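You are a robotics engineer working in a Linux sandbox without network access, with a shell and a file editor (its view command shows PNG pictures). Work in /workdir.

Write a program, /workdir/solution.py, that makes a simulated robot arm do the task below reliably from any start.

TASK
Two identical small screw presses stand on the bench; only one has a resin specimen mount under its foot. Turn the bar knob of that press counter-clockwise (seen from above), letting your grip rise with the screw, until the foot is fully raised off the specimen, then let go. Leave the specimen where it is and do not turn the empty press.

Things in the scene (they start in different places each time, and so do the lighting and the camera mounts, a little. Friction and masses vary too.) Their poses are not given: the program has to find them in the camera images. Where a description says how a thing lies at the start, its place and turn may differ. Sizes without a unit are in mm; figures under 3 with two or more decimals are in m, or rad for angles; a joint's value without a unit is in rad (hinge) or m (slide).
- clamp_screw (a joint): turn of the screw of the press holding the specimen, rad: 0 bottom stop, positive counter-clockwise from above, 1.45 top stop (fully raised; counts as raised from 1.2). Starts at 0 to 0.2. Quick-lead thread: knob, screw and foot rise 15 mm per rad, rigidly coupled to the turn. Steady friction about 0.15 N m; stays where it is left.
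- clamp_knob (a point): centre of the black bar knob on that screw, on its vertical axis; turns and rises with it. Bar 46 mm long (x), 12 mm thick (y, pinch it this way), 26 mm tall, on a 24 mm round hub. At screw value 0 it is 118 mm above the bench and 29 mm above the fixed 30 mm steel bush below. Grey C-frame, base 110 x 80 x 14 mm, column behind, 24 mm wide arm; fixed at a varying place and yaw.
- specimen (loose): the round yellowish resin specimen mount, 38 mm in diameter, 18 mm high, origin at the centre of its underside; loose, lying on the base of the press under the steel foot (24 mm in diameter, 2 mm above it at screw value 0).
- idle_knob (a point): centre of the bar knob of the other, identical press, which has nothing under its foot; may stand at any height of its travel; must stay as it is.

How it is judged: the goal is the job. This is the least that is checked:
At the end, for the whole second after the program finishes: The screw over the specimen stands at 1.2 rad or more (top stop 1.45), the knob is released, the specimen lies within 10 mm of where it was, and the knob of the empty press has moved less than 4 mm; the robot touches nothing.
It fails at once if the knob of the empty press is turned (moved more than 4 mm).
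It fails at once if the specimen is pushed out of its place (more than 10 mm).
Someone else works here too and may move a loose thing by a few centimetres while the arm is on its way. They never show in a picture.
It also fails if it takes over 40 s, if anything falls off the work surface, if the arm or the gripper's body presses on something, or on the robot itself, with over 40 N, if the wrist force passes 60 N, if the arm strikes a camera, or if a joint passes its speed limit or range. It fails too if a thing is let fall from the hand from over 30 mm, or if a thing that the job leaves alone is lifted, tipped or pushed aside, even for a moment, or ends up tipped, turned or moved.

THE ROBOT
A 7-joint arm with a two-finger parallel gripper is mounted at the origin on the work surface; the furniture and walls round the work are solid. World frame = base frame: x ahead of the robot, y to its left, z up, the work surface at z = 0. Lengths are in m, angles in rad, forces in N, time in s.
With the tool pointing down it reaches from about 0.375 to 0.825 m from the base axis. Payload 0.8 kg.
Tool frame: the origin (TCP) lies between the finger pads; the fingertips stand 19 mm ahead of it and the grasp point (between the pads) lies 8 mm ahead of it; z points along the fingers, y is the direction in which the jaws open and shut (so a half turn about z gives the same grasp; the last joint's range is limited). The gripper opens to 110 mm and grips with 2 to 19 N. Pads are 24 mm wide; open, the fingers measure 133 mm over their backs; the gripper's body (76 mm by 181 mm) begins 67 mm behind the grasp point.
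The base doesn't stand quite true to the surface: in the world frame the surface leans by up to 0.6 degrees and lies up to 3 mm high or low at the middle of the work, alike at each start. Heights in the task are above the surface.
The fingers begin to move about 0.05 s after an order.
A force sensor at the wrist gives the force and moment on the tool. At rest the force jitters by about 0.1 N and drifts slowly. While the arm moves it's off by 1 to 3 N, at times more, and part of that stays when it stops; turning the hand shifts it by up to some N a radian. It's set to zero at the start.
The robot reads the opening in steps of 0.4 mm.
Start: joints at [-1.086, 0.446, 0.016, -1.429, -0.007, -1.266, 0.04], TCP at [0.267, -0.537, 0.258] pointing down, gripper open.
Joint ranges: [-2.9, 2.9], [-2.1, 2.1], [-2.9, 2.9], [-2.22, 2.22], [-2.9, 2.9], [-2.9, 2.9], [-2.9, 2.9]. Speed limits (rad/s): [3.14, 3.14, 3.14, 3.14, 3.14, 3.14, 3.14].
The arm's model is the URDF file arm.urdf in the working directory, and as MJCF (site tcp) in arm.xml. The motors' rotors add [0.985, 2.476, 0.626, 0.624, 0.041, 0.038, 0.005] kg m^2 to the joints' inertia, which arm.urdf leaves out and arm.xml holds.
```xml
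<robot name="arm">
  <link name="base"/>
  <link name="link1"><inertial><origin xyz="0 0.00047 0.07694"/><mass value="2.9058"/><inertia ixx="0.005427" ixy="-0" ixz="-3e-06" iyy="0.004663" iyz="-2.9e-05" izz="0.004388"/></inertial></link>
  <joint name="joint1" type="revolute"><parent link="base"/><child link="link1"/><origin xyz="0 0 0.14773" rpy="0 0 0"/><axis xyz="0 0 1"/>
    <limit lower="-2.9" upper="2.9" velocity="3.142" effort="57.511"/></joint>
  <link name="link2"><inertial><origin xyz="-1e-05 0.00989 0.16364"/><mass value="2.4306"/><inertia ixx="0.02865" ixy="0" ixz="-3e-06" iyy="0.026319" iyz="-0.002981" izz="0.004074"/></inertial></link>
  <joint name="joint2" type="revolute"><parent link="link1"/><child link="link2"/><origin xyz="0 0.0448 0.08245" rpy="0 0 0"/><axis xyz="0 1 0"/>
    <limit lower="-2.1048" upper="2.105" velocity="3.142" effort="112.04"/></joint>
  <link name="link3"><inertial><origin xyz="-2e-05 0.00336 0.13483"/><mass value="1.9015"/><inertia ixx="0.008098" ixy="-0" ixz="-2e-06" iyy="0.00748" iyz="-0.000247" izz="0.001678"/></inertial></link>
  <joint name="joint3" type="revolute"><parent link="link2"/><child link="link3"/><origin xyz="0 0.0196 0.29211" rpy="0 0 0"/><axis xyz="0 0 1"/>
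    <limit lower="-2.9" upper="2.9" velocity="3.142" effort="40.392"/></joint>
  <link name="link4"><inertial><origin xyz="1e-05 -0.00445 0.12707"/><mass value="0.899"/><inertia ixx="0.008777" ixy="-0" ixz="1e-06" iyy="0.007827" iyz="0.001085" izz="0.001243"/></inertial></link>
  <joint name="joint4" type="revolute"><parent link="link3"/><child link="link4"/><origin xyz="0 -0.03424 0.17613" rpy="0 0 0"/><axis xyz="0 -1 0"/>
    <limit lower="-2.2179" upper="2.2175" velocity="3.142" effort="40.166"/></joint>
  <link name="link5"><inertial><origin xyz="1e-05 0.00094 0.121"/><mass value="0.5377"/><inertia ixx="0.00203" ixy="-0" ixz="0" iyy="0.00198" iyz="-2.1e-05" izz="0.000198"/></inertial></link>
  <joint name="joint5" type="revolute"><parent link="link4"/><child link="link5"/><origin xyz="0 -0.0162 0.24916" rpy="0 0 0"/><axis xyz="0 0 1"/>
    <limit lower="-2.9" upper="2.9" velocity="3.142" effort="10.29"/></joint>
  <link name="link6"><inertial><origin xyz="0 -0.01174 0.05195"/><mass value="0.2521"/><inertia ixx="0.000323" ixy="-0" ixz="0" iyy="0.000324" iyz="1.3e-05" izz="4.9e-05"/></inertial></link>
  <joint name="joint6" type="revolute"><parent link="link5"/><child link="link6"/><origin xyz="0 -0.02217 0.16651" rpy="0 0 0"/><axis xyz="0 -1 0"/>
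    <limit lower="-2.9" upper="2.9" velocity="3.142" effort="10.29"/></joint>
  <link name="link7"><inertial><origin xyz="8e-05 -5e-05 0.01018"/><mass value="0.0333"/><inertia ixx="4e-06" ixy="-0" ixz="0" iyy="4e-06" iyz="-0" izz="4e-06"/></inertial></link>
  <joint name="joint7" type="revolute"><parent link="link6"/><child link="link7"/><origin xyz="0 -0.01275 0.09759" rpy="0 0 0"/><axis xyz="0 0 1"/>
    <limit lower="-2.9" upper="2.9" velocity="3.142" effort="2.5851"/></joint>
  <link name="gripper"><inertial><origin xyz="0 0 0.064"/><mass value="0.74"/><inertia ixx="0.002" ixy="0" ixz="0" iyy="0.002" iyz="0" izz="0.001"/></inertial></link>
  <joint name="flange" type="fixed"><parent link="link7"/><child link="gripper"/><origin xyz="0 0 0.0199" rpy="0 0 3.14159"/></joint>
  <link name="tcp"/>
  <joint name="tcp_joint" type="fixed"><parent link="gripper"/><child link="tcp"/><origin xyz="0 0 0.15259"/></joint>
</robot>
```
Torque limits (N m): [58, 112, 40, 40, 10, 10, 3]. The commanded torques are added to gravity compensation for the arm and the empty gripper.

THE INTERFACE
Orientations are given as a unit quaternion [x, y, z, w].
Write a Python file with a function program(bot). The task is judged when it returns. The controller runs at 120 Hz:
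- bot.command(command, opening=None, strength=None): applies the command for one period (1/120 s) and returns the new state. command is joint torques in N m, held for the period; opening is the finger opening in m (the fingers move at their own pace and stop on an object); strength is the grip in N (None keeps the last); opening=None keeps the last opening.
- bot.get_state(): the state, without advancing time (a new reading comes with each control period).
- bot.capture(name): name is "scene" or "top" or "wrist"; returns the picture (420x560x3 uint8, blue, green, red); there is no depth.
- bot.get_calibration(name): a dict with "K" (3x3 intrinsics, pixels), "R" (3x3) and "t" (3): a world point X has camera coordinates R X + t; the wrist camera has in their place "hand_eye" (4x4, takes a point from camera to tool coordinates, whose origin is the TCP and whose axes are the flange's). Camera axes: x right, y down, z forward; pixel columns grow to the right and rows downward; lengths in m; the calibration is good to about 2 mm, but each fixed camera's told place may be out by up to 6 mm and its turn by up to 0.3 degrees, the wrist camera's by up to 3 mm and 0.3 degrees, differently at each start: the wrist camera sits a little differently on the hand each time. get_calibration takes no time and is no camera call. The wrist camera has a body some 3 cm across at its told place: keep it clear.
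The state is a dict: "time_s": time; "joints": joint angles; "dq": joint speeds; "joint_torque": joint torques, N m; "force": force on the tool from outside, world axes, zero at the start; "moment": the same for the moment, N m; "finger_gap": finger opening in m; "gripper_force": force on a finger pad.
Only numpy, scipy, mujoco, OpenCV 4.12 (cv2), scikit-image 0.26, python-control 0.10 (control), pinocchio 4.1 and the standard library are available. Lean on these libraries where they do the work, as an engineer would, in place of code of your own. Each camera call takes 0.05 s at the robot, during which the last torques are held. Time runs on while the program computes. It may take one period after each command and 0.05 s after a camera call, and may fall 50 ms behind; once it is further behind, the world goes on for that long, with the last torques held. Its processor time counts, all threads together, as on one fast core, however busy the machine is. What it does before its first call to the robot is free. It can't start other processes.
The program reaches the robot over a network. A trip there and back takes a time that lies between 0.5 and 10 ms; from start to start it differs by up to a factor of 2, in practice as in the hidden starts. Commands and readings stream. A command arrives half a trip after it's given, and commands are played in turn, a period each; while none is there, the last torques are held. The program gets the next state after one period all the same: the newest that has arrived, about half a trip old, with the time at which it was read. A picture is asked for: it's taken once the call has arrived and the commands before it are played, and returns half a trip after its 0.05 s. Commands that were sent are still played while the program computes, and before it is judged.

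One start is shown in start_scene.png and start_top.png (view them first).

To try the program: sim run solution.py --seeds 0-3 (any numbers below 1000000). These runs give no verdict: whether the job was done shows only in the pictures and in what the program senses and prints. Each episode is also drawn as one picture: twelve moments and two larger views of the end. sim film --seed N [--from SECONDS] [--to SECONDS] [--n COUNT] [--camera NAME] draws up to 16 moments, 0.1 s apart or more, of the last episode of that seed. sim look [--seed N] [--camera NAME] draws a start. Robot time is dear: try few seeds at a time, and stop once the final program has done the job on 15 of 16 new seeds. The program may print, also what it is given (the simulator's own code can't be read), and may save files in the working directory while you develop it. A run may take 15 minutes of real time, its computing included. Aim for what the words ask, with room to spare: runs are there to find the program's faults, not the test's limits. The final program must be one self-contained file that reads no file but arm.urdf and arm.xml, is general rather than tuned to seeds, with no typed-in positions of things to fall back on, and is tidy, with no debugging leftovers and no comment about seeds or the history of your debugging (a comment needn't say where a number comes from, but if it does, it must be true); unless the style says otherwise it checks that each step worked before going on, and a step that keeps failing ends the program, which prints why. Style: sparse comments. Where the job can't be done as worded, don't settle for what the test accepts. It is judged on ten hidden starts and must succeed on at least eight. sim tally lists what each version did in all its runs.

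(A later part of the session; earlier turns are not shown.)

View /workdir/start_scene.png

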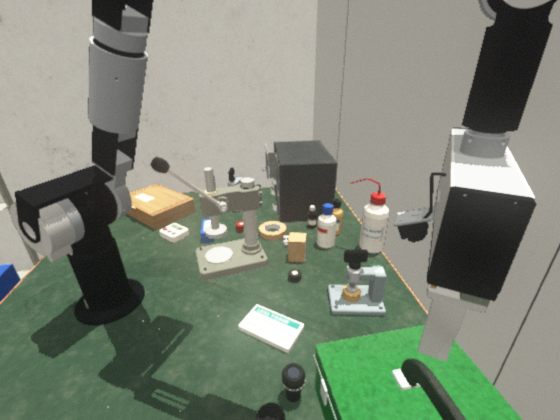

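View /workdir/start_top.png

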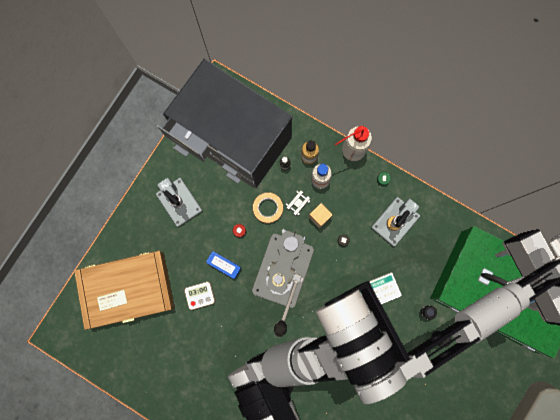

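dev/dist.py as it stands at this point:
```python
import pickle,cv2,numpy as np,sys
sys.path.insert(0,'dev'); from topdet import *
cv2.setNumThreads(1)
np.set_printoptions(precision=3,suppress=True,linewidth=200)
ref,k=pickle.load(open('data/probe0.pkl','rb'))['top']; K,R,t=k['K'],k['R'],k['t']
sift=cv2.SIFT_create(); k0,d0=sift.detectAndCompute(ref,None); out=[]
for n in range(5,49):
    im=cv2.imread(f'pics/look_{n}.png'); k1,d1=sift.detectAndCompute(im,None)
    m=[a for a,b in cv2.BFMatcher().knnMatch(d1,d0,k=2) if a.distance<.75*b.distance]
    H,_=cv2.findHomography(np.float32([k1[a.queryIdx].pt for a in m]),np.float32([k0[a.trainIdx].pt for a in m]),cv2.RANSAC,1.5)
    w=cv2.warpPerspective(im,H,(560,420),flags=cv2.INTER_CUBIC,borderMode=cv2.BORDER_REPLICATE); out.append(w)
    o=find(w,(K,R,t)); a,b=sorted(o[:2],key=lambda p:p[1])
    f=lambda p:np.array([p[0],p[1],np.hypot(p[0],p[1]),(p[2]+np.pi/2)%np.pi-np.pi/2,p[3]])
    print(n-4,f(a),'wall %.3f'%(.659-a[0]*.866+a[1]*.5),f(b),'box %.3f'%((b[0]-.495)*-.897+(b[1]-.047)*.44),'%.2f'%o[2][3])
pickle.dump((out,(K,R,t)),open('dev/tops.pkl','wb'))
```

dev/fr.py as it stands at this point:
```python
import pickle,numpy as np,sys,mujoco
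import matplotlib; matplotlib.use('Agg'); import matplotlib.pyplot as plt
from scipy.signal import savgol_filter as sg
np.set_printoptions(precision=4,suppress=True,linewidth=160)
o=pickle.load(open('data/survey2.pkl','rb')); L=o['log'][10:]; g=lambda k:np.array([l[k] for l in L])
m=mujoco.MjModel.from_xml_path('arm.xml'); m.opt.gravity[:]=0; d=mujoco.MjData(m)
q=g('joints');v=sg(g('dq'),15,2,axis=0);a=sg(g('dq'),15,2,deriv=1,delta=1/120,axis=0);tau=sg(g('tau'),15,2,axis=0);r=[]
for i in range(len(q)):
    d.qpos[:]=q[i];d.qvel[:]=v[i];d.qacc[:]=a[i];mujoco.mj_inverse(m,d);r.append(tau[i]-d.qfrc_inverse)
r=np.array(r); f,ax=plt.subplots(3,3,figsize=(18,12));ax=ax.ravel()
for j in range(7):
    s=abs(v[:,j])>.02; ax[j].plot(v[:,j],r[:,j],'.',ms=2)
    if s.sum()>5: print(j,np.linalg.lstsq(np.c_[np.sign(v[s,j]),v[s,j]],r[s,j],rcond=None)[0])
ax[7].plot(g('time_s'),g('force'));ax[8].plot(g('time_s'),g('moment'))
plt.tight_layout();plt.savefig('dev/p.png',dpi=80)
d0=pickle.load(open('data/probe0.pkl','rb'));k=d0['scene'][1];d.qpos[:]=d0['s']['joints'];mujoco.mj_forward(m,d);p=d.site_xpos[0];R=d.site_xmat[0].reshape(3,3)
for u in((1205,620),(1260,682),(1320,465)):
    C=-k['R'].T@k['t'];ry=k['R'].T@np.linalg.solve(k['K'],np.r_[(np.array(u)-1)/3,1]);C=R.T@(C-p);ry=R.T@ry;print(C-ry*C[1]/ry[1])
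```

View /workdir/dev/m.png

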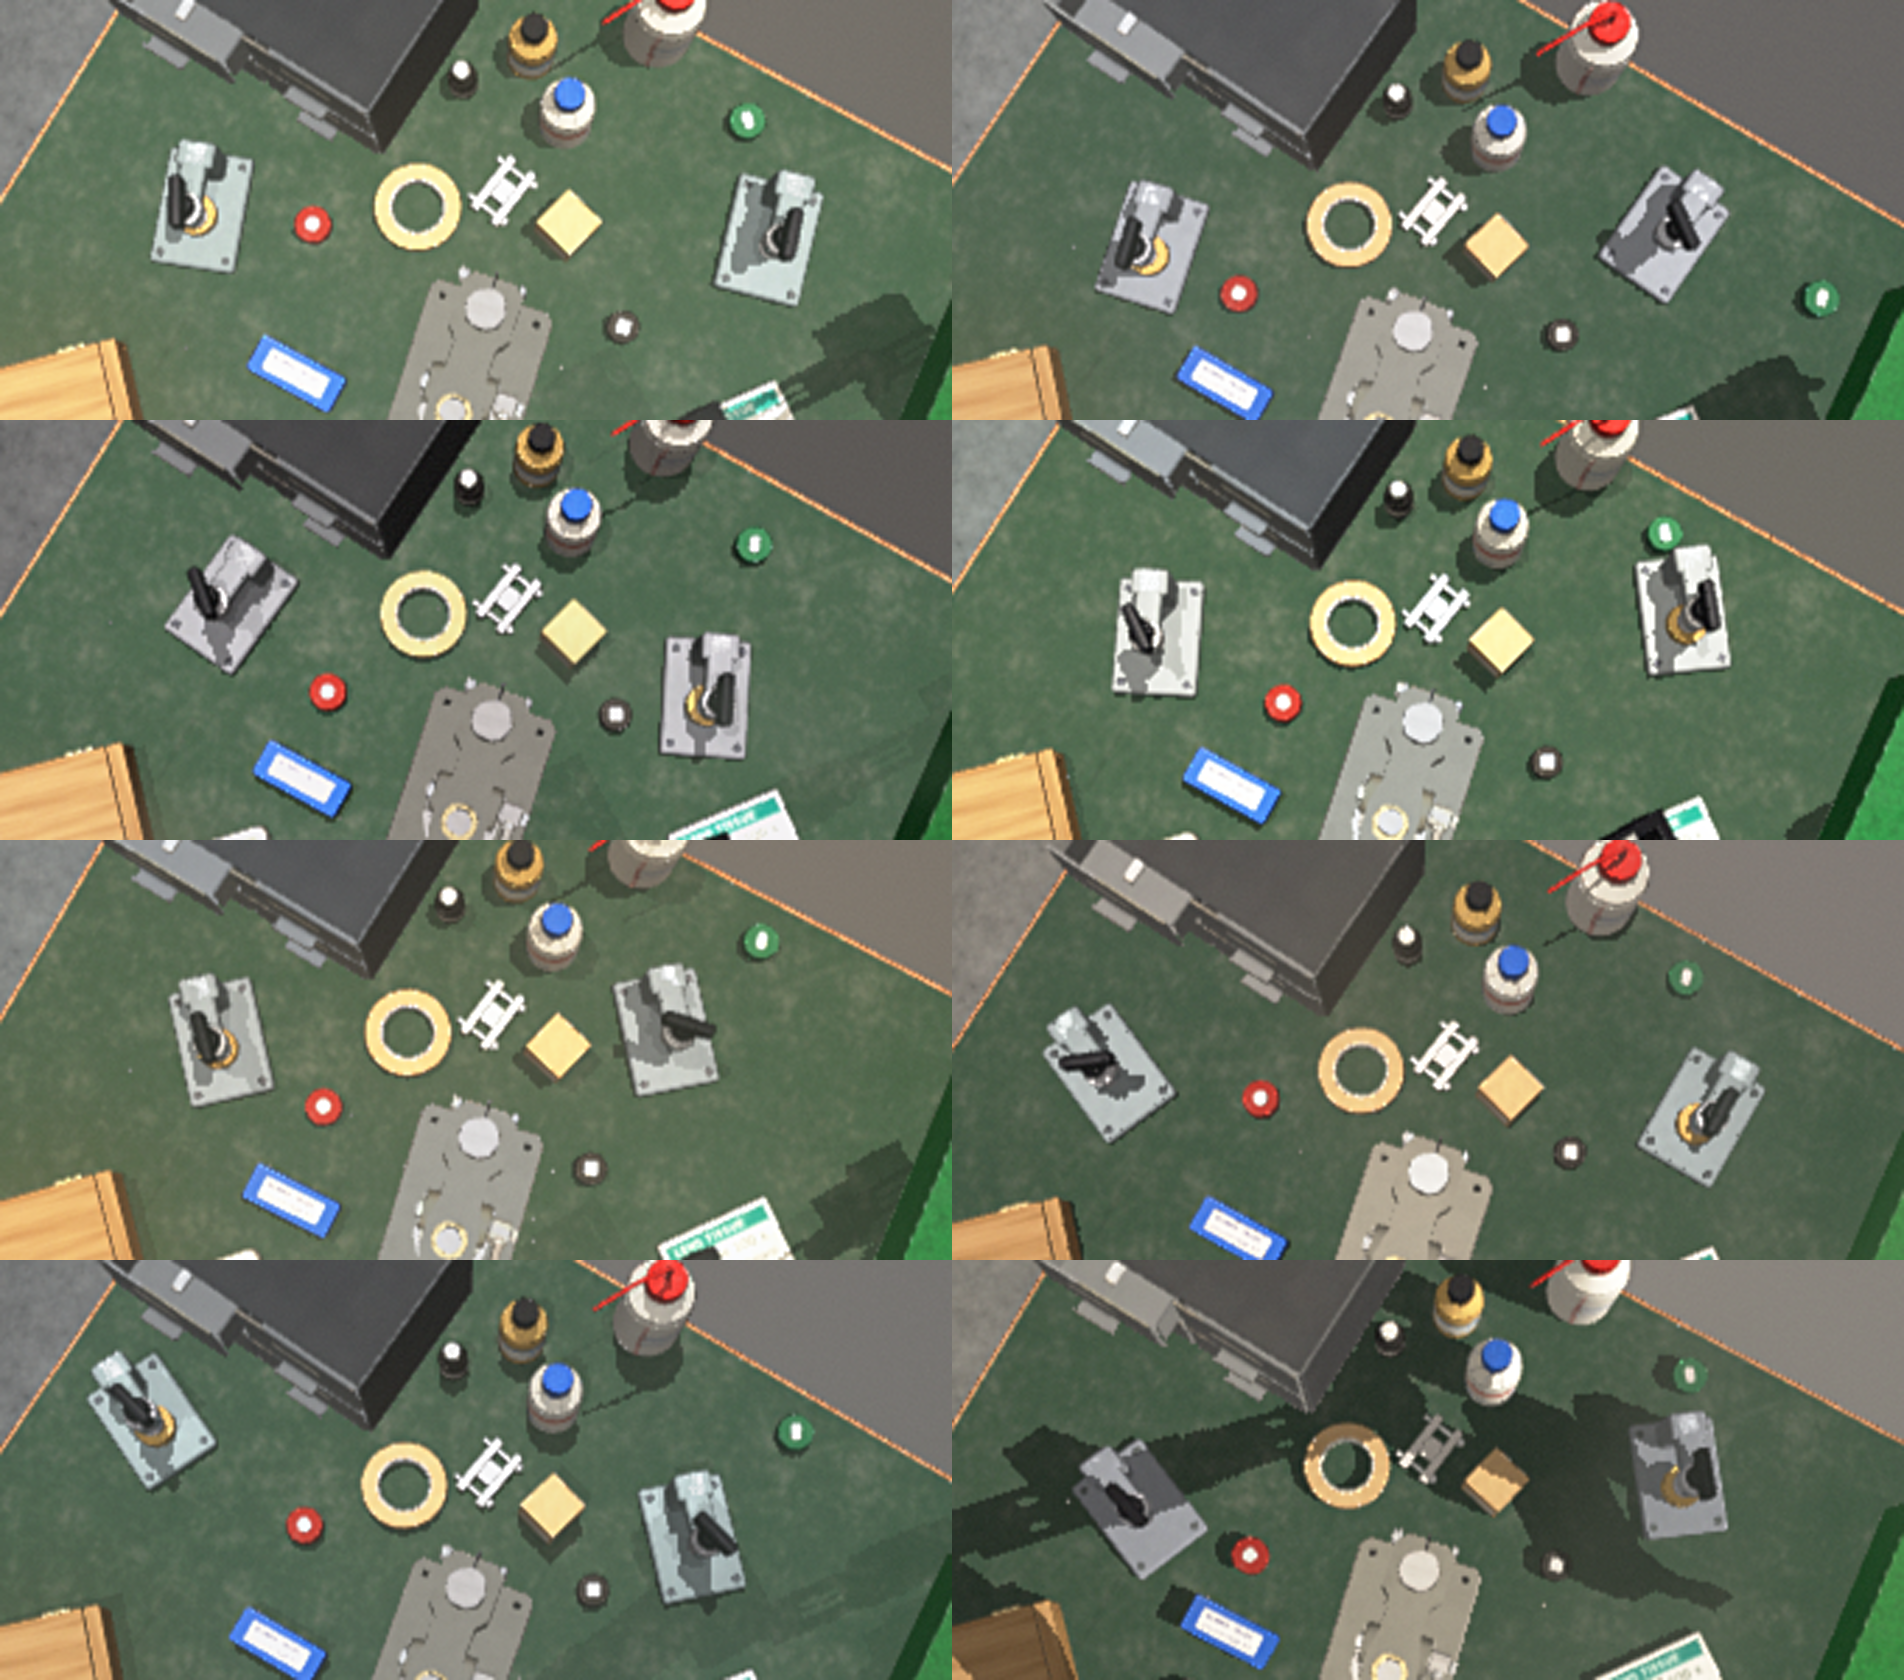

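```bash
cd /workdir; cat > solution.py <<'E'
"""Raise the screw of the press that holds the specimen.

The top camera finds the presses, the wrist camera confirms the specimen and
measures the knob, and the hand follows the thread until it feels the top stop.
"""
from collections import namedtuple
from itertools import product

import cv2
import mujoco
import numpy as np
from scipy.optimize import least_squares
from scipy.spatial.transform import Rotation

DT = 1 / 120
TORQUE_LIMIT = np.array([58, 112, 40, 40, 10, 10, 3.0])
DRY_FRICTION = np.array([2.2, 5.0, 0.0, 2.6, 0.58, 0.36, 0.13])
VISCOUS_FRICTION = np.array([1.6, 2.4, 0.0, 1.7, 0.3, 0.34, 0.155])
MOVING_JOINTS = [0, 1, 3, 4, 5, 6]
WRIST_RANGE = 2.7
FINGERTIP = 0.019
OPEN, NARROW, GRIP_FORCE = 0.11, 0.04, 19.0

BASE_SIZE, BASE_TOP = np.array([0.110, 0.080]), 0.014
SPECIMEN_TOP = BASE_TOP + 0.018
BAR_SIZE, BAR_ROUNDING = np.array([0.046, 0.012, 0.026]), 0.004
HUB_RADIUS, HUB_SPAN = 0.012, (-0.023, -0.013)
KNOB_HEIGHT, LEAD = 0.118, 0.015
TOP_STOP, HIGHEST_START = 1.45, 0.2

SWING_RADIUS, SWING_HEIGHT = 0.45, 0.29
LOOK_HEIGHT, LOOK_SETBACK, HOVER = 0.25, 0.04, 0.07
GRIP_DEPTH = 0.017
MIN_RESIN_AREA = 80e-6
ATTEMPTS, LAST_ATTEMPT_TIME = 3, 26.0

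View = namedtuple("View", "image K R t")
Press = namedtuple("Press", "xy yaw resin")


class StepFailed(Exception):
    pass


def about_z(yaw):
    c, s = np.cos(yaw), np.sin(yaw)
    return np.array([[c, -s, 0], [s, c, 0], [0, 0, 1]])


def ease(s):
    return s ** 3 * (10 - 15 * s + 6 * s * s)


class Arm:
    """Torque servo for a downward-pointing tool. A pose is (x, y, z, yaw) of the TCP."""

    def __init__(self, bot):
        self.model = mujoco.MjModel.from_xml_path("arm.xml")
        self.model.opt.gravity[:] = 0
        self.data = mujoco.MjData(self.model)
        self.bot = bot
        self.state = bot.get_state()
        position, rotation = self.forward(self.state["joints"])
        self.pose = np.r_[position, np.arctan2(rotation[1, 0], rotation[0, 0])]
        self.q = self.inverse(self.pose, self.state["joints"])
        self.dq = np.zeros(7)
        self.integral = np.zeros(7)
        self.opening = OPEN
        self.wrench = np.zeros(6)
        self.bias = np.zeros(6)

    def forward(self, q):
        self.data.qpos[:] = q
        mujoco.mj_kinematics(self.model, self.data)
        site = self.data.site("tcp")
        return site.xpos.copy(), site.xmat.reshape(3, 3).copy()

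    def inverse(self, pose, q):
        q = q.copy()
        goal = about_z(pose[3]) @ np.diag([1, -1, -1])
        jacobian = np.zeros((6, 7))
        for _ in range(2):
            position, rotation = self.forward(q)
            mujoco.mj_comPos(self.model, self.data)
            mujoco.mj_jacSite(self.model, self.data, jacobian[:3], jacobian[3:], 0)
            error = np.r_[pose[:3] - position, Rotation.from_matrix(goal @ rotation.T).as_rotvec()]
            q[MOVING_JOINTS] += np.linalg.solve(jacobian[:, MOVING_JOINTS], error)
        return q

    def measured_pose(self):
        position, rotation = self.forward(self.state["joints"])
        relative = about_z(-self.pose[3]) @ rotation
        return np.r_[position, self.pose[3] + np.arctan2(relative[1, 0], relative[0, 0])]

    @property
    def force(self):
        return self.wrench[:3] - self.bias[:3]

    @property
    def twist(self):
        """Counter-clockwise moment that the hand exerts about the vertical."""
        return self.bias[5] - self.wrench[5]

    def inertia_times(self, vector):
        product_ = np.zeros(7)
        mujoco.mj_mulM(self.model, self.data, product_, vector)
        return product_

    def send(self, torque):
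        self.state = self.bot.command(np.clip(torque, -TORQUE_LIMIT, TORQUE_LIMIT), self.opening, GRIP_FORCE)
        self.wrench += 0.2 * (np.r_[self.state["force"], self.state["moment"]] - self.wrench)

    def step(self, pose):
        q = self.inverse(pose, self.q)
        dq = (q - self.q) / DT
        ddq = np.clip((dq - self.dq) / DT, -12, 12)
        error = self.q - self.state["joints"]
        rate_error = self.dq - self.state["dq"]
        self.data.qpos[:], self.data.qvel[:] = q, dq
        mujoco.mj_forward(self.model, self.data)

        spring = self.inertia_times(400 * error)
        spring[6] += 1.5 * error[6]
        self.integral = np.clip(self.integral + 3 * DT * spring, -0.1 * TORQUE_LIMIT, 0.1 * TORQUE_LIMIT)
        friction = 0.8 * DRY_FRICTION * np.tanh((dq + 8 * error) / 0.01) + VISCOUS_FRICTION * dq
        inertial = self.inertia_times(ddq + 32 * rate_error) + self.data.qfrc_bias
        self.q, self.dq, self.pose = q, dq, np.array(pose)
        self.send(spring + self.integral + friction + inertial)

    def hold(self, seconds):
        for _ in range(round(seconds / DT)):
            self.step(self.pose)

    def move(self, goal, speed=0.35, force_limit=15.0):
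        """Move along an arc about the base; gives up on contact unless force_limit is None."""
        start, end = (np.r_[np.hypot(*p[:2]), np.arctan2(p[1], p[0]), p[2:]] for p in (self.pose, goal))
        change = end - start
        length = np.linalg.norm(change[:3] * [1, max(start[0], end[0]), 1])
        duration = 0.3 + 1.875 * max(length / speed, abs(change[3] - change[1]) / 2.2)
        for s in np.linspace(0, 1, round(duration / DT))[1:]:
            radius, azimuth, z, yaw = start + change * ease(s)
            self.step(np.array([radius * np.cos(azimuth), radius * np.sin(azimuth), z, yaw]))
            if force_limit and np.linalg.norm(self.force) > force_limit:
                raise StepFailed(f"unexpected contact near {self.pose[:3].round(3)}")

    def rise(self, height):
        self.move(np.r_[self.pose[:2], max(height, self.pose[2]), self.pose[3]], speed=0.25, force_limit=None)

    def tare(self):
        self.hold(0.2)
        self.bias = self.wrench.copy()

    def set_opening(self, opening):
        self.opening = opening
        for _ in range(round(2.0 / DT)):
            if abs(self.state["finger_gap"] - opening) < 0.002:
                return
            self.step(self.pose)
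        raise StepFailed("the fingers did not reach the ordered opening")

    def park(self):
        """Settle, then leave the arm to gravity compensation and joint friction."""
        self.hold(0.25)
        self.integral[:] = 0
        for _ in range(4):
            self.send(np.zeros(7))

    def look(self, camera):
        self.park()
        image = self.bot.capture(camera)
        self.state = self.bot.get_state()
        calibration = self.bot.get_calibration(camera)
        if camera != "wrist":
            return View(image, calibration["K"], calibration["R"], calibration["t"])
        position, rotation = self.forward(self.state["joints"])
        hand_eye = calibration["hand_eye"]
        R = (rotation @ hand_eye[:3, :3]).T
        return View(image, calibration["K"], R, -R @ (position + rotation @ hand_eye[:3, 3]))


def project(view, points, shift=0.0):
    pixels = (points @ view.R.T + view.t + shift) @ view.K.T
    return pixels[:, :2] / pixels[:, 2:]


def plan_view(view, layer, centre, z, reach, step):
    """Resample an image layer on a level square; rows run along x and columns along y."""
    half = round(reach / step)
    corner = np.r_[np.asarray(centre) - half * step, z]
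    homography = view.K @ np.c_[view.R[:, 1] * step, view.R[:, 0] * step, view.R @ corner + view.t]
    return cv2.warpPerspective(layer, homography, (2 * half + 1,) * 2, borderMode=cv2.BORDER_REPLICATE,
                               flags=cv2.INTER_LINEAR | cv2.WARP_INVERSE_MAP)


def rectangle(size, yaw, reach, step):
    half = round(reach / step)
    x, y = np.mgrid[-half:half + 1, -half:half + 1] * step
    along, across = x * np.cos(yaw) + y * np.sin(yaw), y * np.cos(yaw) - x * np.sin(yaw)
    return (np.clip((size[0] / 2 - abs(along)) / step + 0.5, 0, 1)
            * np.clip((size[1] / 2 - abs(across)) / step + 0.5, 0, 1)).astype(np.float32)


def contrast_kernel(inside, with_margin):
    margin = with_margin - inside
    return inside / inside.sum() - margin / margin.sum()


def best_rectangle(plan, size, margin, yaws, step):
    """Per cell, the best contrast between a rectangle and its margin, and the yaw that gives it."""
    reach = np.linalg.norm(size + 2 * margin) / 2
    scores = np.array([cv2.filter2D(plan, -1, contrast_kernel(
        rectangle(size, yaw, reach, step), rectangle(size + 2 * margin, yaw, reach, step))) for yaw in yaws])
    return scores.max(0), yaws[scores.argmax(0)]


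def peak(scores, reach, step):
    """The highest cell within reach of the middle, and its offset from the middle."""
    offsets = (np.moveaxis(np.indices(scores.shape), 0, -1) - len(scores) // 2) * step
    near = np.linalg.norm(offsets, axis=-1) <= reach
    cell = np.unravel_index(np.where(near, scores, -np.inf).argmax(), scores.shape)
    return cell, offsets[cell]


def tints(image):
    """Green and yellow cast of each pixel, largely free of its brightness."""
    blue, green, red = cv2.split(image.astype(np.float32))
    total = blue + green + red + 15
    return (green - (blue + red) / 2) / total, (np.minimum(red, green + 0.3 * (red - green)) - blue) / total


def lightness(image):
    """Log brightness with green counted extra, so that the knob is darker than shadowed bench."""
    blue, green, red = cv2.split(cv2.GaussianBlur(image.astype(np.float32), (0, 0), 0.7))
    return np.log((blue + green + red) / 3 + 3 * np.maximum(green - (blue + red) / 2, 0) + 20)


def resin_area(view, xy):
    """Area of yellow that shows at specimen height around a screw axis."""
    step, reach = 0.001, 0.04
    yellow = plan_view(view, tints(view.image)[1], xy, SPECIMEN_TOP, reach, step)
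    radius = np.hypot(*(np.indices(yellow.shape) * step - reach))
    return np.count_nonzero((yellow > 0.14) & (radius < reach)) * step ** 2


def find_presses(view):
    """Grey base plates with a dark bar above them, the one showing most resin first."""
    green, yellow = tints(view.image)
    bench = np.median(green[green > 0.05])
    grey = (np.clip(1.5 - 2 * green / bench, 0, 1) * (abs(yellow) < 0.12)).astype(np.float32)
    dark = -lightness(view.image)
    centre, reach, step = np.array([0.3, 0.0]), 0.7, 0.005
    plates, _ = best_rectangle(plan_view(view, grey, centre, BASE_TOP, reach, step),
                               BASE_SIZE, 0.012, np.arange(0, np.pi, np.pi / 12), step)
    presses = []
    for _ in range(6):
        cell, offset = peak(plates, reach, step)
        cv2.circle(plates, (int(cell[1]), int(cell[0])), round(BASE_SIZE[1] / step), -1, -1)
        xy = centre + offset
        scores, yaws = best_rectangle(plan_view(view, grey, xy, BASE_TOP, 0.095, 0.002),
                                      BASE_SIZE, 0.008, np.arange(0, np.pi, np.pi / 72), 0.002)
        cell, offset = peak(scores, 0.012, 0.002)
        if scores[cell] < 0.55:
            continue
        xy, yaw = xy + offset, yaws[cell]
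        scores, _ = best_rectangle(plan_view(view, dark, xy, KNOB_HEIGHT, 0.06, 0.002),
                                   BAR_SIZE[:2], 0.008, np.arange(0, np.pi, np.pi / 12), 0.002)
        cell, offset = peak(scores, 0.025, 0.002)
        if scores[cell] > 0.25:
            presses.append(Press(xy + offset, yaw, resin_area(view, xy + offset)))
    return sorted(presses, key=lambda press: -press.resin)


def knob_parts():
    """Surface points of the bar and of the hub, both convex, in the knob's frame."""
    angles = np.linspace(0, 2 * np.pi, 24, endpoint=False)
    ball = np.array([[np.cos(a) * np.cos(b), np.sin(a) * np.cos(b), np.sin(b)]
                     for a in angles[::2] for b in np.linspace(-np.pi / 2, np.pi / 2, 7)])
    corners = np.array(list(product((-1, 1), repeat=3))) * (BAR_SIZE / 2 - BAR_ROUNDING)
    hub = np.array([[HUB_RADIUS * np.cos(a), HUB_RADIUS * np.sin(a), z] for a in angles for z in HUB_SPAN])
    return (corners[:, None] + BAR_ROUNDING * ball).reshape(-1, 3), hub


KNOB_PARTS = knob_parts()


def place(points, knob):
    return points @ about_z(knob[3]).T + knob[:3]


def hulls(view, knob, shift=0.0):
    """For each part of the knob, its outline's corners in the knob's frame and in the picture."""
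    for part in KNOB_PARTS:
        pixels = project(view, place(part, knob), shift).astype(np.float32)
        index = cv2.convexHull(pixels, returnPoints=False).ravel()
        yield part[index], pixels[index]


def find_knob(view, xy, base_yaw, screws):
    """Rough knob pose (x, y, z, yaw) from the silhouette that matches best near xy."""
    half, search = 75, 45
    centre = project(view, np.array([[*xy, KNOB_HEIGHT + LEAD * np.mean(screws)]]))[0]
    window = cv2.getRectSubPix(-lightness(view.image), (2 * (half + search) + 1,) * 2, tuple(centre))
    matches = []
    for screw in screws:
        knob = np.r_[xy, KNOB_HEIGHT + LEAD * screw, base_yaw + screw]
        mask = np.zeros((2 * half + 1,) * 2, np.uint8)
        for _, pixels in hulls(view, knob):
            cv2.fillConvexPoly(mask, np.round(pixels - centre + half).astype(np.int32), 1)
        grown = cv2.dilate(mask, cv2.getStructuringElement(cv2.MORPH_ELLIPSE, (13, 13)))
        kernel = contrast_kernel(mask.astype(np.float32), grown.astype(np.float32))
        _, score, _, where = cv2.minMaxLoc(cv2.matchTemplate(window, kernel, cv2.TM_CCORR))
        matches.append((score, knob, np.array(where) - search))
    score, knob, slide = max(matches, key=lambda match: match[0])
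    if score < 0.3:
        raise StepFailed("the wrist camera does not see the knob")
    eye = -view.R.T @ view.t
    ray = view.R.T @ np.linalg.solve(view.K, np.r_[project(view, knob[None, :3])[0] + slide, 1])
    return np.r_[eye + ray * (knob[2] - eye[2]) / ray[2], knob[3]]


def match_outline(view, layer, knob, shift, search):
    """Points on the knob's outline, their outward normals and the picture edges found along these."""
    outlines = list(hulls(view, knob, shift))
    points, normals = [], []
    for (corners, pixels), (_, other) in zip(outlines, outlines[::-1]):
        sides, spans = np.roll(pixels, -1, 0) - pixels, np.roll(corners, -1, 0) - corners
        lengths = np.linalg.norm(sides, axis=1) + 1e-9
        ends = np.cumsum(lengths)
        stations = np.arange(0, ends[-1], 2.5)
        side = np.searchsorted(ends, stations, side="right")
        share = (1 - (ends[side] - stations) / lengths[side])[:, None]
        exposed = [cv2.pointPolygonTest(other, tuple(pixel), True) < -2
                   for pixel in pixels[side] + share * sides[side]]
        points.append((corners[side] + share * spans[side])[exposed])
        normals.append((sides[side, ::-1] * [1, -1] / lengths[side, None])[exposed])
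    points, normals = np.vstack(points), np.vstack(normals)
    pixels = project(view, place(points, knob), shift)
    offsets = np.arange(-search, search + 0.1, 0.25)
    probes = (pixels[:, None] + offsets[:, None] * normals[:, None]).astype(np.float32)
    profiles = cv2.remap(layer, probes, None, cv2.INTER_CUBIC, borderMode=cv2.BORDER_REPLICATE)
    slopes = np.gradient(profiles, offsets, axis=1)
    found = offsets[(slopes * np.exp(-0.5 * (offsets / search) ** 2)).argmax(1)]
    return points, normals, pixels + found[:, None] * normals


def fit_knob(views, guess):
    """Fit the knob's pose to its outline in all views, along with the wrist camera's mounting error."""
    layers = [lightness(view.image) for view in views]
    prior = np.r_[guess, 0, 0, 0]
    spread = np.array([0.02, 0.02, 0.004, 0.3, 0.002, 0.002, 0.001])

    def misfit(x, matches):
        return np.concatenate([((project(view, place(points, x), x[4:]) - edges) * normals).sum(1)
                               for view, (points, normals, edges) in zip(views, matches)])

    x = prior
    for search in (10, 6, 3, 3):
        matches = [match_outline(view, layer, x, x[4:], search) for view, layer in zip(views, layers)]
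        x = least_squares(lambda x: np.r_[misfit(x, matches) / 3, (x - prior) / spread], x, x_scale=spread,
                          loss="soft_l1", f_scale=0.25, ftol=1e-4).x
    agreement = np.mean(abs(misfit(x, matches)) < 1.2)
    if agreement < 0.6:
        raise StepFailed(f"only {agreement:.0%} of the knob's outline matches the pictures")
    return x[:4]


def grip_yaw(xy, bar_yaw, travel):
    """Of the grips that leave the wrist room to turn, the one that keeps the camera most inboard."""
    azimuth = np.arctan2(xy[1], xy[0])
    middles = (bar_yaw + travel / 2 - azimuth) % np.pi + np.pi * np.array([-1, 0])
    middle = max(middles[abs(middles) + travel / 2 <= WRIST_RANGE], key=abs)
    return azimuth + middle - travel / 2


def look_pose(xy, yaw):
    """Set back towards the robot, which gives parallax and room from whatever stands behind the press."""
    return np.r_[xy * (1 - LOOK_SETBACK / np.linalg.norm(xy)), LOOK_HEIGHT, yaw]


def choose_press(arm):
    """Return the press with the specimen under its foot, its rough knob pose and a side view of it."""
    for _ in range(ATTEMPTS):
        presses = find_presses(arm.look("top"))
        if presses:
            break
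    else:
        raise StepFailed("the top camera shows no press")
    for press in presses[:2]:
        inward = SWING_RADIUS / np.linalg.norm(arm.pose[:2])
        arm.move(np.r_[arm.pose[:2] * inward, SWING_HEIGHT, arm.pose[3]])
        yaw = grip_yaw(press.xy, press.yaw, TOP_STOP + HIGHEST_START)
        arm.move(look_pose(press.xy, yaw + TOP_STOP), speed=0.55)
        view = arm.look("wrist")
        try:
            knob = find_knob(view, press.xy, press.yaw, np.arange(-0.15, TOP_STOP + 0.2, 0.07))
        except StepFailed as reason:
            print(f"passing over {press.xy.round(3)}: {reason}")
            continue
        area = resin_area(view, knob[:2])
        print(f"press at {knob[:2].round(3)} shows {area * 1e6:.0f} mm2 of resin")
        if area > MIN_RESIN_AREA:
            return press, knob, view
    raise StepFailed("no press with a specimen was found")


def screw_value(press, knob):
    return knob[3] - press.yaw


def approach(arm, press, knob, view):
    """Measure the knob from two more places and lower the open fingers around it."""
    yaw = grip_yaw(knob[:2], knob[3], max(TOP_STOP - screw_value(press, knob), 0) + 0.15)
    arm.move(look_pose(knob[:2], yaw))
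    views = [view, arm.look("wrist")]
    offset = yaw - knob[3]
    knob = fit_knob(views, knob)
    arm.move(knob + [0, 0, HOVER, offset])
    knob = fit_knob(views + [arm.look("wrist")], knob)
    arm.opening = NARROW
    arm.move(knob + [0, 0, 0.045, offset])
    arm.set_opening(NARROW)
    arm.tare()
    arm.move(knob + [0, 0, BAR_SIZE[2] / 2 - GRIP_DEPTH + FINGERTIP, offset], speed=0.08, force_limit=6.0)
    arm.tare()
    return knob


class Grip:
    """Holds the knob, rising with the thread and yielding to forces that the model leaves over."""

    def __init__(self, arm):
        self.arm = arm
        self.origin = arm.pose.copy()
        self.give = np.zeros(3)
        self.ordered = 0.0
        self.turned = 0.0

    def step(self, rate=0.0):
        force = self.arm.force
        if np.linalg.norm(force) > 30:
            raise StepFailed("the knob resists with too much force")
        excess = force - np.clip(force, -1.0, 1.0)
        self.give = np.clip(self.give + 0.0006 * excess * DT, -0.008, 0.008)
        self.ordered += rate * DT
        self.turned += 0.3 * (self.arm.measured_pose()[3] - self.origin[3] - self.turned)
        self.arm.step(self.origin + np.r_[self.give + [0, 0, LEAD * self.turned], self.ordered])

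    def close(self):
        self.arm.opening = 0.0
        held = 0.0
        for _ in range(round(2.5 / DT)):
            self.step()
            held = held + DT if self.arm.state["gripper_force"] > 0.7 * GRIP_FORCE else 0.0
            if held > 0.3:
                break
        gap = self.arm.state["finger_gap"]
        if held <= 0.3 or abs(gap - BAR_SIZE[1]) > 0.003:
            raise StepFailed(f"the fingers closed to {gap * 1e3:.1f} mm, which is not the bar")

    def turn_to_stop(self, expected):
        """Turn until the moment climbs clear of the running friction."""
        running, rate = [], 0.0
        while self.ordered < expected + 0.25:
            wanted = 0.6 if self.ordered < expected - 0.25 else 0.2
            rate += np.clip(wanted - rate, -2 * DT, 2 * DT)
            self.step(rate)
            if self.ordered > 0.15:
                running.append(self.arm.twist)
            friction = np.median(running) if len(running) > 30 else 0.22
            if self.arm.twist > friction + 0.11:
                print(f"stop felt after {self.turned:.2f} rad, running friction {friction:.2f} N m")
                return
            if abs(self.arm.state["finger_gap"] - BAR_SIZE[1]) > 0.005:
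                raise StepFailed("the bar slipped in the fingers")
            if abs(self.arm.state["joints"][6]) > WRIST_RANGE + 0.1:
                break
        raise StepFailed(f"no stop felt in {self.turned:.2f} rad")

    def unwind(self):
        """Take the moment off the knob, so that the hand doesn't spring round when it opens."""
        self.arm.integral[6] = 0.0
        for _ in range(round(0.4 / DT)):
            self.step(np.clip(10 * (self.turned - self.ordered), -0.4, 0.4))


def raise_screw(arm):
    press, knob, view = choose_press(arm)
    for attempt in range(ATTEMPTS):
        at_stop = False
        try:
            knob = approach(arm, press, knob, view)
            print(f"knob at {knob[:3].round(4)}, screw at {screw_value(press, knob):.2f} rad")
            grip = Grip(arm)
            grip.close()
            try:
                grip.turn_to_stop(TOP_STOP - screw_value(press, knob))
                at_stop = True
            finally:
                grip.unwind()
        except StepFailed as reason:
            print(f"attempt {attempt + 1}: {reason}")
        arm.set_opening(NARROW)
        arm.rise(LOOK_HEIGHT - 0.02)
        arm.set_opening(OPEN)

        view = arm.look("wrist")
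        knob = fit_knob([view], find_knob(view, knob[:2], press.yaw, np.arange(-0.15, TOP_STOP + 0.2, 0.07)))
        screw = screw_value(press, knob)
        print(f"screw seen at {screw:.2f} rad, {resin_area(view, knob[:2]) * 1e6:.0f} mm2 of resin in view")
        if at_stop and screw > TOP_STOP - 0.13:
            return
        if arm.state["time_s"] > LAST_ATTEMPT_TIME:
            break
    raise StepFailed("the screw could not be brought to its top stop")


def program(bot):
    cv2.setNumThreads(1)
    arm = Arm(bot)
    try:
        raise_screw(arm)
        print("done: the foot is fully raised and the knob released")
    except StepFailed as reason:
        print(f"giving up: {reason}")
    arm.park()
E
cat > dev/t_top.py <<'E'
import pickle,sys,time,cv2,numpy as np
sys.path.insert(0,'.'); import solution as S
cv2.setNumThreads(1)
np.set_printoptions(precision=3,suppress=True,linewidth=200)
src=open('solution.py').read().replace("        if scores[cell] < 0.55:","        DBG.append(round(float(scores[cell]),2))\n        if scores[cell] < 0.55:").replace("        if scores[cell] > 0.25:","        DBG.append('k%.2f'%scores[cell])\n        if scores[cell] > 0.25:")
G={'DBG':[]}; exec(src,G)
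ims,cam=pickle.load(open('dev/tops.pkl','rb'))
for n,im in enumerate(ims,1):
    G['DBG'].clear();t=time.process_time();ps=G['find_presses'](S.View(im,*cam))
    print(n,[(p.xy,round(float(p.yaw),2),round(p.resin*1e6)) for p in ps].__repr__().replace('array',''),*G['DBG'],'t%.2f'%(time.process_time()-t))
E
python dev/t_top.py
```

```bash
cd /workdir; cat > dev/t_wrist.py <<'E'
import pickle,sys,time,cv2,numpy as np
sys.path.insert(0,'.'); import solution as S
cv2.setNumThreads(1)
np.set_printoptions(precision=4,suppress=True,linewidth=200)
src=open('solution.py').read().replace("    if agreement < 0.6:","    DBG[:]=[x,agreement,np.median(abs(misfit(x,matches))),matches]\n    if agreement < 0.6:").replace("    if score < 0.3:","    print('coarse',score)\n    if score < 0.3:")
G={'DBG':[]}; exec(src,G)
o=pickle.load(open('data/survey2.pkl','rb'))
class B:
    def get_state(s): return o['log'][0]
arm=S.Arm(B()); he=o['cal']['hand_eye']; V=[]
for im,_,q in o['views']:
    p,r=arm.forward(q); R=(r@he[:3,:3]).T; V.append(S.View(im,o['cal']['K'],R,-R@(p+r@he[:3,3])))
im,k=o['top']; ps=sorted(S.find_presses(S.View(im,k['K'],k['R'],k['t'])),key=lambda p:p.xy[1]);print(ps)
cr=[];K=[]
for p,v in zip(ps,(V[:4],V[4:])):
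    t=time.process_time();kn=G['find_knob'](v[0],p.xy,p.yaw,np.arange(-.15,1.65,.07));print(kn,time.process_time()-t,[round(S.resin_area(w,kn[:2])*1e6) for w in v])
    for n in(1,2,3,4):
        t=time.process_time();kn=G['fit_knob'](v[:n],kn);print(n,*G['DBG'][:3],time.process_time()-t)
    x=G['DBG'][0];K.append(x)
    for w,(pts,nr,ed) in zip(v,G['DBG'][3]):
        c=S.project(w,x[None,:3])[0].astype(int)-60; im=cv2.resize((255*(w.image[c[1]:c[1]+120,c[0]:c[0]+120]/255)**.5).astype(np.uint8),None,fx=4,fy=4,interpolation=cv2.INTER_CUBIC)
        for a,b in zip(S.project(w,S.place(pts,x),x[4:]),ed):
            cv2.circle(im,tuple(((a-c)*4+1.5).astype(int).tolist()),1,(0,0,255),-1);cv2.circle(im,tuple(((b-c)*4+1.5).astype(int).tolist()),1,(0,255,255),-1)
        cr.append(im)
cv2.imwrite('dev/m.png',np.vstack([np.hstack(cr[:4]),np.hstack(cr[4:])]))
for r in(.003,.004,.005,.0059):
  for hub in((-.021,-.013),(-.023,-.013),(-.025,-.013),(-.023,-.016),(-.027,-.016)):
    G['BAR_ROUNDING']=r;G['HUB_SPAN']=hub;G['KNOB_PARTS']=G['knob_parts']();s=[]
    for v,x in zip((V[:4],V[4:]),K):
        G['fit_knob'](v,x[:4]);s+=[G['DBG'][0][2],G['DBG'][1],G['DBG'][2]]
    print(r,hub,np.array(s))
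E
python dev/t_wrist.py
```

View /workdir/dev/m.png

```text
1 [(([ 0.357, -0.235]), 0.31, 418), (([0.4  , 0.288]), 0.0, 0)] 0.78 k0.69 0.81 k0.79 0.45 0.45 0.46 0.44 t4.30
2 [(([0.435, 0.274]), 2.84, 373), (([ 0.462, -0.255]), 2.92, 0)] 0.79 k0.65 0.77 k0.89 0.45 0.45 0.48 0.41 t3.87
3 [(([ 0.422, -0.298]), 0.35, 333), (([0.432, 0.156]), 2.57, 0)] 0.81 k0.65 0.74 k0.69 0.46 0.46 0.47 0.47 t3.98
4 [(([0.478, 0.255]), 0.0, 314), (([ 0.445, -0.263]), 2.92, 0)] 0.79 k0.82 0.75 k0.95 0.57 k0.14 0.56 k0.14 0.57 k0.14 0.46 t4.15
5 [(([ 0.351, -0.374]), 2.92, 418), (([0.441, 0.274]), 2.66, 0)] 0.84 k0.73 0.67 k0.68 0.45 0.46 0.48 0.47 t3.76
6 [(([ 0.365, -0.367]), 0.35, 225), (([0.442, 0.207]), 0.0, 0)] 0.79 k0.60 0.76 k0.59 0.45 0.47 0.46 0.47 t3.79
7 [(([ 0.419, -0.248]), 2.66, 327), (([0.425, 0.23 ]), 0.09, 0)] 0.78 k0.73 0.76 k0.81 0.46 0.46 0.42 0.46 t3.73
8 [(([0.424, 0.262]), 0.83, 470), (([ 0.383, -0.314]), 2.4, 0)] 0.75 k0.76 0.75 k0.71 0.46 0.44 0.46 0.46 t3.79
9 [(([ 0.462, -0.255]), 0.52, 347), (([0.441, 0.193]), 0.61, 0)] 0.76 k0.81 0.81 k0.78 0.45 0.45 0.49 0.46 t3.81
10 [(([0.44 , 0.197]), 2.71, 218), (([ 0.451, -0.295]), 0.61, 0)] 0.81 k0.62 0.79 k0.67 0.44 0.46 0.46 0.43 t4.20
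11 [(([0.422, 0.324]), 2.62, 386), (([ 0.407, -0.244]), 2.71, 0)] 0.74 k0.86 0.76 k0.81 0.45 0.45 0.47 0.49 t3.91
12 [(([ 0.348, -0.239]), 2.97, 166), (([0.4  , 0.229]), 2.88, 0)] 0.8 k0.84 0.74 k0.88 0.45 0.45 0.49 0.46 t3.91
13 [(([ 0.4  , -0.305]), 3.01, 214), (([0.491, 0.255]), 2.75, 0)] 0.77 k0.61 0.77 k0.67 0.45 0.45 0.46 0.45 t3.79
14 [(([ 0.382, -0.249]), 0.52, 351), (([0.463, 0.228]), 0.48, 0)] 0.83 k0.57 0.81 k0.78 0.45 0.45 0.48 0.46 t3.77
15 [(([0.43 , 0.221]), 2.97, 221), (([ 0.397, -0.303]), 2.88, 0)] 0.81 k0.69 0.79 k0.59 0.45 0.45 0.46 0.46 t3.83
16 [(([ 0.403, -0.388]), 0.13, 344), (([0.429, 0.211]), 0.44, 0)] 0.78 k0.78 0.65 k0.83 0.46 0.45 0.49 0.47 t3.79
17 [(([0.413, 0.258]), 3.1, 474), (([ 0.45 , -0.296]), 0.0, 0)] 0.76 k0.60 0.74 k0.67 0.46 0.46 0.46 0.44 t3.79
18 [(([ 0.469, -0.251]), 2.84, 458), (([0.454, 0.219]), 0.09, 0)] 0.78 k0.64 0.73 k0.84 0.46 0.45 0.44 0.46 t3.90
19 [(([ 0.479, -0.273]), 2.97, 365), (([0.392, 0.219]), 2.88, 0)] 0.82 k0.64 0.75 k0.88 0.46 0.44 0.42 0.44 t3.78
20 [(([ 0.413, -0.299]), 0.09, 214), (([0.394, 0.206]), 0.65, 0)] 0.77 k0.71 0.62 k0.53 0.45 0.45 0.46 0.44 t3.80
21 [(([0.403, 0.206]), 2.88, 329), (([ 0.431, -0.278]), 2.53, 0)] 0.78 k0.51 0.8 k0.66 0.46 0.46 0.47 0.46 t3.93
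22 [(([ 0.403, -0.335]), 0.17, 383), (([0.445, 0.191]), 0.31, 0)] 0.81 k0.86 0.77 k0.88 0.46 0.46 0.47 0.45 t3.82
23 [(([0.447, 0.303]), 0.09, 425), (([ 0.427, -0.233]), 2.88, 0)] 0.78 k0.72 0.7 k0.89 0.44 0.45 0.44 0.46 t3.79
24 [(([ 0.351, -0.245]), 3.05, 234), (([0.444, 0.205]), 2.53, 0)] 0.84 k0.68 0.76 k0.54 0.46 0.46 0.46 0.46 t3.79
25 [(([0.405, 0.187]), 0.04, 260), (([ 0.362, -0.332]), 0.17, 0)] 0.78 k0.59 0.73 k0.70 0.45 0.44 0.41 0.45 t3.79
26 [(([0.42 , 0.155]), 2.97, 316), (([ 0.414, -0.295]), 2.44, 0)] 0.76 k0.66 0.77 k0.73 0.45 0.48 0.45 0.46 t3.76
27 [(([ 0.357, -0.263]), 2.71, 256), (([0.4  , 0.182]), 3.1, 0)] 0.81 k0.75 0.7 k0.81 0.45 0.46 0.48 0.47 t3.83
28 [(([0.492, 0.261]), 2.57, 357), (([ 0.417, -0.285]), 0.31, 0)] 0.78 k0.68 0.8 k0.76 0.45 0.45 0.49 0.47 t3.86
29 [(([0.398, 0.154]), 3.01, 297), (([ 0.37 , -0.325]), 3.01, 0)] 0.77 k0.69 0.77 k0.87 0.45 0.45 0.46 0.45 t4.05
30 [(([0.482, 0.293]), 0.09, 367), (([ 0.439, -0.254]), 2.53, 0)] 0.76 k0.84 0.7 k0.58 0.44 0.44 0.44 0.47 t4.14
31 [(([ 0.439, -0.295]), 0.09, 453), (([0.426, 0.197]), 3.05, 0)] 0.76 k0.59 0.68 k0.88 0.46 0.45 0.49 0.48 t4.52
32 [(([ 0.356, -0.341]), 2.44, 360), (([0.392, 0.229]), 0.39, 0)] 0.8 k0.98 0.7 k0.96 0.45 0.45 0.47 0.46 t4.02
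33 [(([ 0.419, -0.32 ]), 2.49, 317), (([0.42 , 0.218]), 0.35, 0)] 0.79 k0.88 0.67 k0.85 0.5 0.51 0.5 0.46 t4.33
34 [(([0.425, 0.19 ]), 0.22, 193), (([ 0.425, -0.231]), 0.17, 0)] 0.8 k0.51 0.77 k0.54 0.45 0.46 0.46 0.44 t3.91
35 [(([ 0.379, -0.376]), 0.65, 379), (([0.401, 0.232]), 0.79, 0)] 0.81 k0.59 0.82 k0.61 0.46 0.45 0.46 0.45 t4.04
36 [(([0.471, 0.295]), 0.13, 483), (([ 0.421, -0.294]), 0.31, 0)] 0.83 k0.72 0.75 k0.79 0.46 0.46 0.46 0.47 t4.39
37 [(([ 0.416, -0.259]), 0.17, 443), (([0.409, 0.214]), 2.88, 0)] 0.84 k0.80 0.75 k0.87 0.47 0.46 0.43 0.44 t3.87
38 [(([0.425, 0.27 ]), 3.1, 316), (([ 0.459, -0.261]), 2.71, 0)] 0.79 k0.67 0.77 k0.79 0.46 0.45 0.47 0.45 t3.93
39 [(([ 0.37 , -0.283]), 3.1, 340), (([0.453, 0.236]), 2.88, 0)] 0.77 k0.84 0.69 k0.87 0.51 0.45 0.48 0.47 t4.50
40 [(([ 0.422, -0.274]), 2.44, 291), (([0.427, 0.216]), 2.84, 0)] 0.82 k0.69 0.78 k0.59 0.46 0.46 0.46 0.46 t3.88
41 [(([ 0.384, -0.297]), 2.62, 349), (([0.434, 0.251]), 0.65, 0)] 0.8 k0.71 0.69 k0.51 0.45 0.44 0.48 0.46 t3.87
42 [(([0.489, 0.255]), 0.65, 315), (([ 0.391, -0.257]), 0.22, 0)] 0.82 k0.58 0.77 k0.57 0.46 0.46 0.48 0.44 t3.89
43 [(([0.428, 0.17 ]), 0.09, 315), (([ 0.42 , -0.304]), 2.75, 0)] 0.78 k0.76 0.76 k0.86 0.46 0.46 0.46 0.43 t4.09
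44 [(([0.447, 0.243]), 0.39, 334), (([ 0.422, -0.225]), 2.92, 0)] 0.78 k0.75 0.73 k0.73 0.45 0.45 0.47 0.45 t4.03
```

```text
[Press(xy=array([ 0.472, -0.263]), yaw=np.float64(2.9234264970905017), resin=np.float64(0.0)), Press(xy=array([0.445, 0.269]), yaw=np.float64(2.8361600344907854), resin=np.float64(0.000381))]
coarse 1.0553632974624634
[ 0.4671 -0.2602  0.1263  3.4734] 0.3533775090000004 [0, 0, 0, 0]
1 [ 0.4675 -0.2579  0.1189  3.4468  0.     -0.0001  0.0001] 0.9857142857142858 0.2748086901771605 0.050097944000000005
2 [ 0.4668 -0.2628  0.1163  3.4442  0.0007  0.0054  0.0001] 0.9647887323943662 0.33198572645547036 0.08040036399999995
3 [ 0.4665 -0.2627  0.1183  3.4452  0.0004  0.0047 -0.    ] 0.8725099601593626 0.47337277803571925 0.11511489899999994
4 [ 0.4667 -0.2625  0.1185  3.4442  0.0006  0.0046  0.    ] 0.852760736196319 0.5049459724122282 0.1315554289999996
coarse 1.0334254503250122
[0.4384 0.2726 0.12   2.9662] 0.3284071700000002 [0, 0, 0, 2]
1 [ 0.439   0.2752  0.11    2.955   0.     -0.0001  0.0001] 1.0 0.2727542454183868 0.03473126000000004
2 [0.4376 0.2707 0.1067 2.948  0.0005 0.0053 0.0001] 0.9370629370629371 0.29179260300804294 0.05980554400000049
3 [ 0.4374  0.2707  0.1077  2.9461  0.0004  0.0052 -0.    ] 0.8706896551724138 0.3517471302577474 0.07685965800000005
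4 [0.4376 0.2708 0.1078 2.9454 0.0005 0.0052 0.    ] 0.8789808917197452 0.4772961617088379 0.0913305470000001
0.003 (-0.021, -0.013) [0.1159 0.7069 0.733  0.1049 0.8182 0.5097]
0.003 (-0.023, -0.013) [0.1149 0.7462 0.5273 0.1042 0.837  0.5207]
0.003 (-0.025, -0.013) [0.1141 0.7553 0.7092 0.1031 0.8459 0.6133]
0.003 (-0.023, -0.016) [0.1151 0.7923 0.5359 0.1046 0.8827 0.5022]
0.003 (-0.027, -0.016) [0.1134 0.7588 0.5353 0.1025 0.8012 0.5537]
0.004 (-0.021, -0.013) [0.1192 0.8092 0.5166 0.1085 0.8726 0.489 ]
0.004 (-0.023, -0.013) [0.1186 0.8558 0.4925 0.1077 0.8822 0.4496]
0.004 (-0.025, -0.013) [0.1179 0.8506 0.499  0.1073 0.8818 0.4682]
0.004 (-0.023, -0.016) [0.1186 0.8772 0.5007 0.108  0.9119 0.4717]
0.004 (-0.027, -0.016) [0.1172 0.8234 0.5255 0.107  0.8777 0.5129]
0.005 (-0.021, -0.013) [0.1231 0.8754 0.4698 0.113  0.8885 0.3537]
0.005 (-0.023, -0.013) [0.1222 0.8735 0.4798 0.1118 0.875  0.2673]
0.005 (-0.025, -0.013) [0.1212 0.866  0.4978 0.1111 0.8576 0.4129]
0.005 (-0.023, -0.016) [0.1224 0.896  0.4679 0.1122 0.9105 0.3199]
0.005 (-0.027, -0.016) [0.1207 0.792  0.5256 0.1106 0.8494 0.4686]
0.0059 (-0.021, -0.013) [0.1268 0.8386 0.4897 0.1166 0.8632 0.4345]
0.0059 (-0.023, -0.013) [0.1257 0.8401 0.4867 0.1161 0.8664 0.4358]
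0.0059 (-0.025, -0.013) [0.1245 0.7925 0.5463 0.1151 0.8366 0.5048]
0.0059 (-0.023, -0.016) [0.1257 0.8735 0.4942 0.1162 0.8882 0.3313]
0.0059 (-0.027, -0.016) [0.1239 0.7315 0.7428 0.1147 0.7732 0.5288]
```

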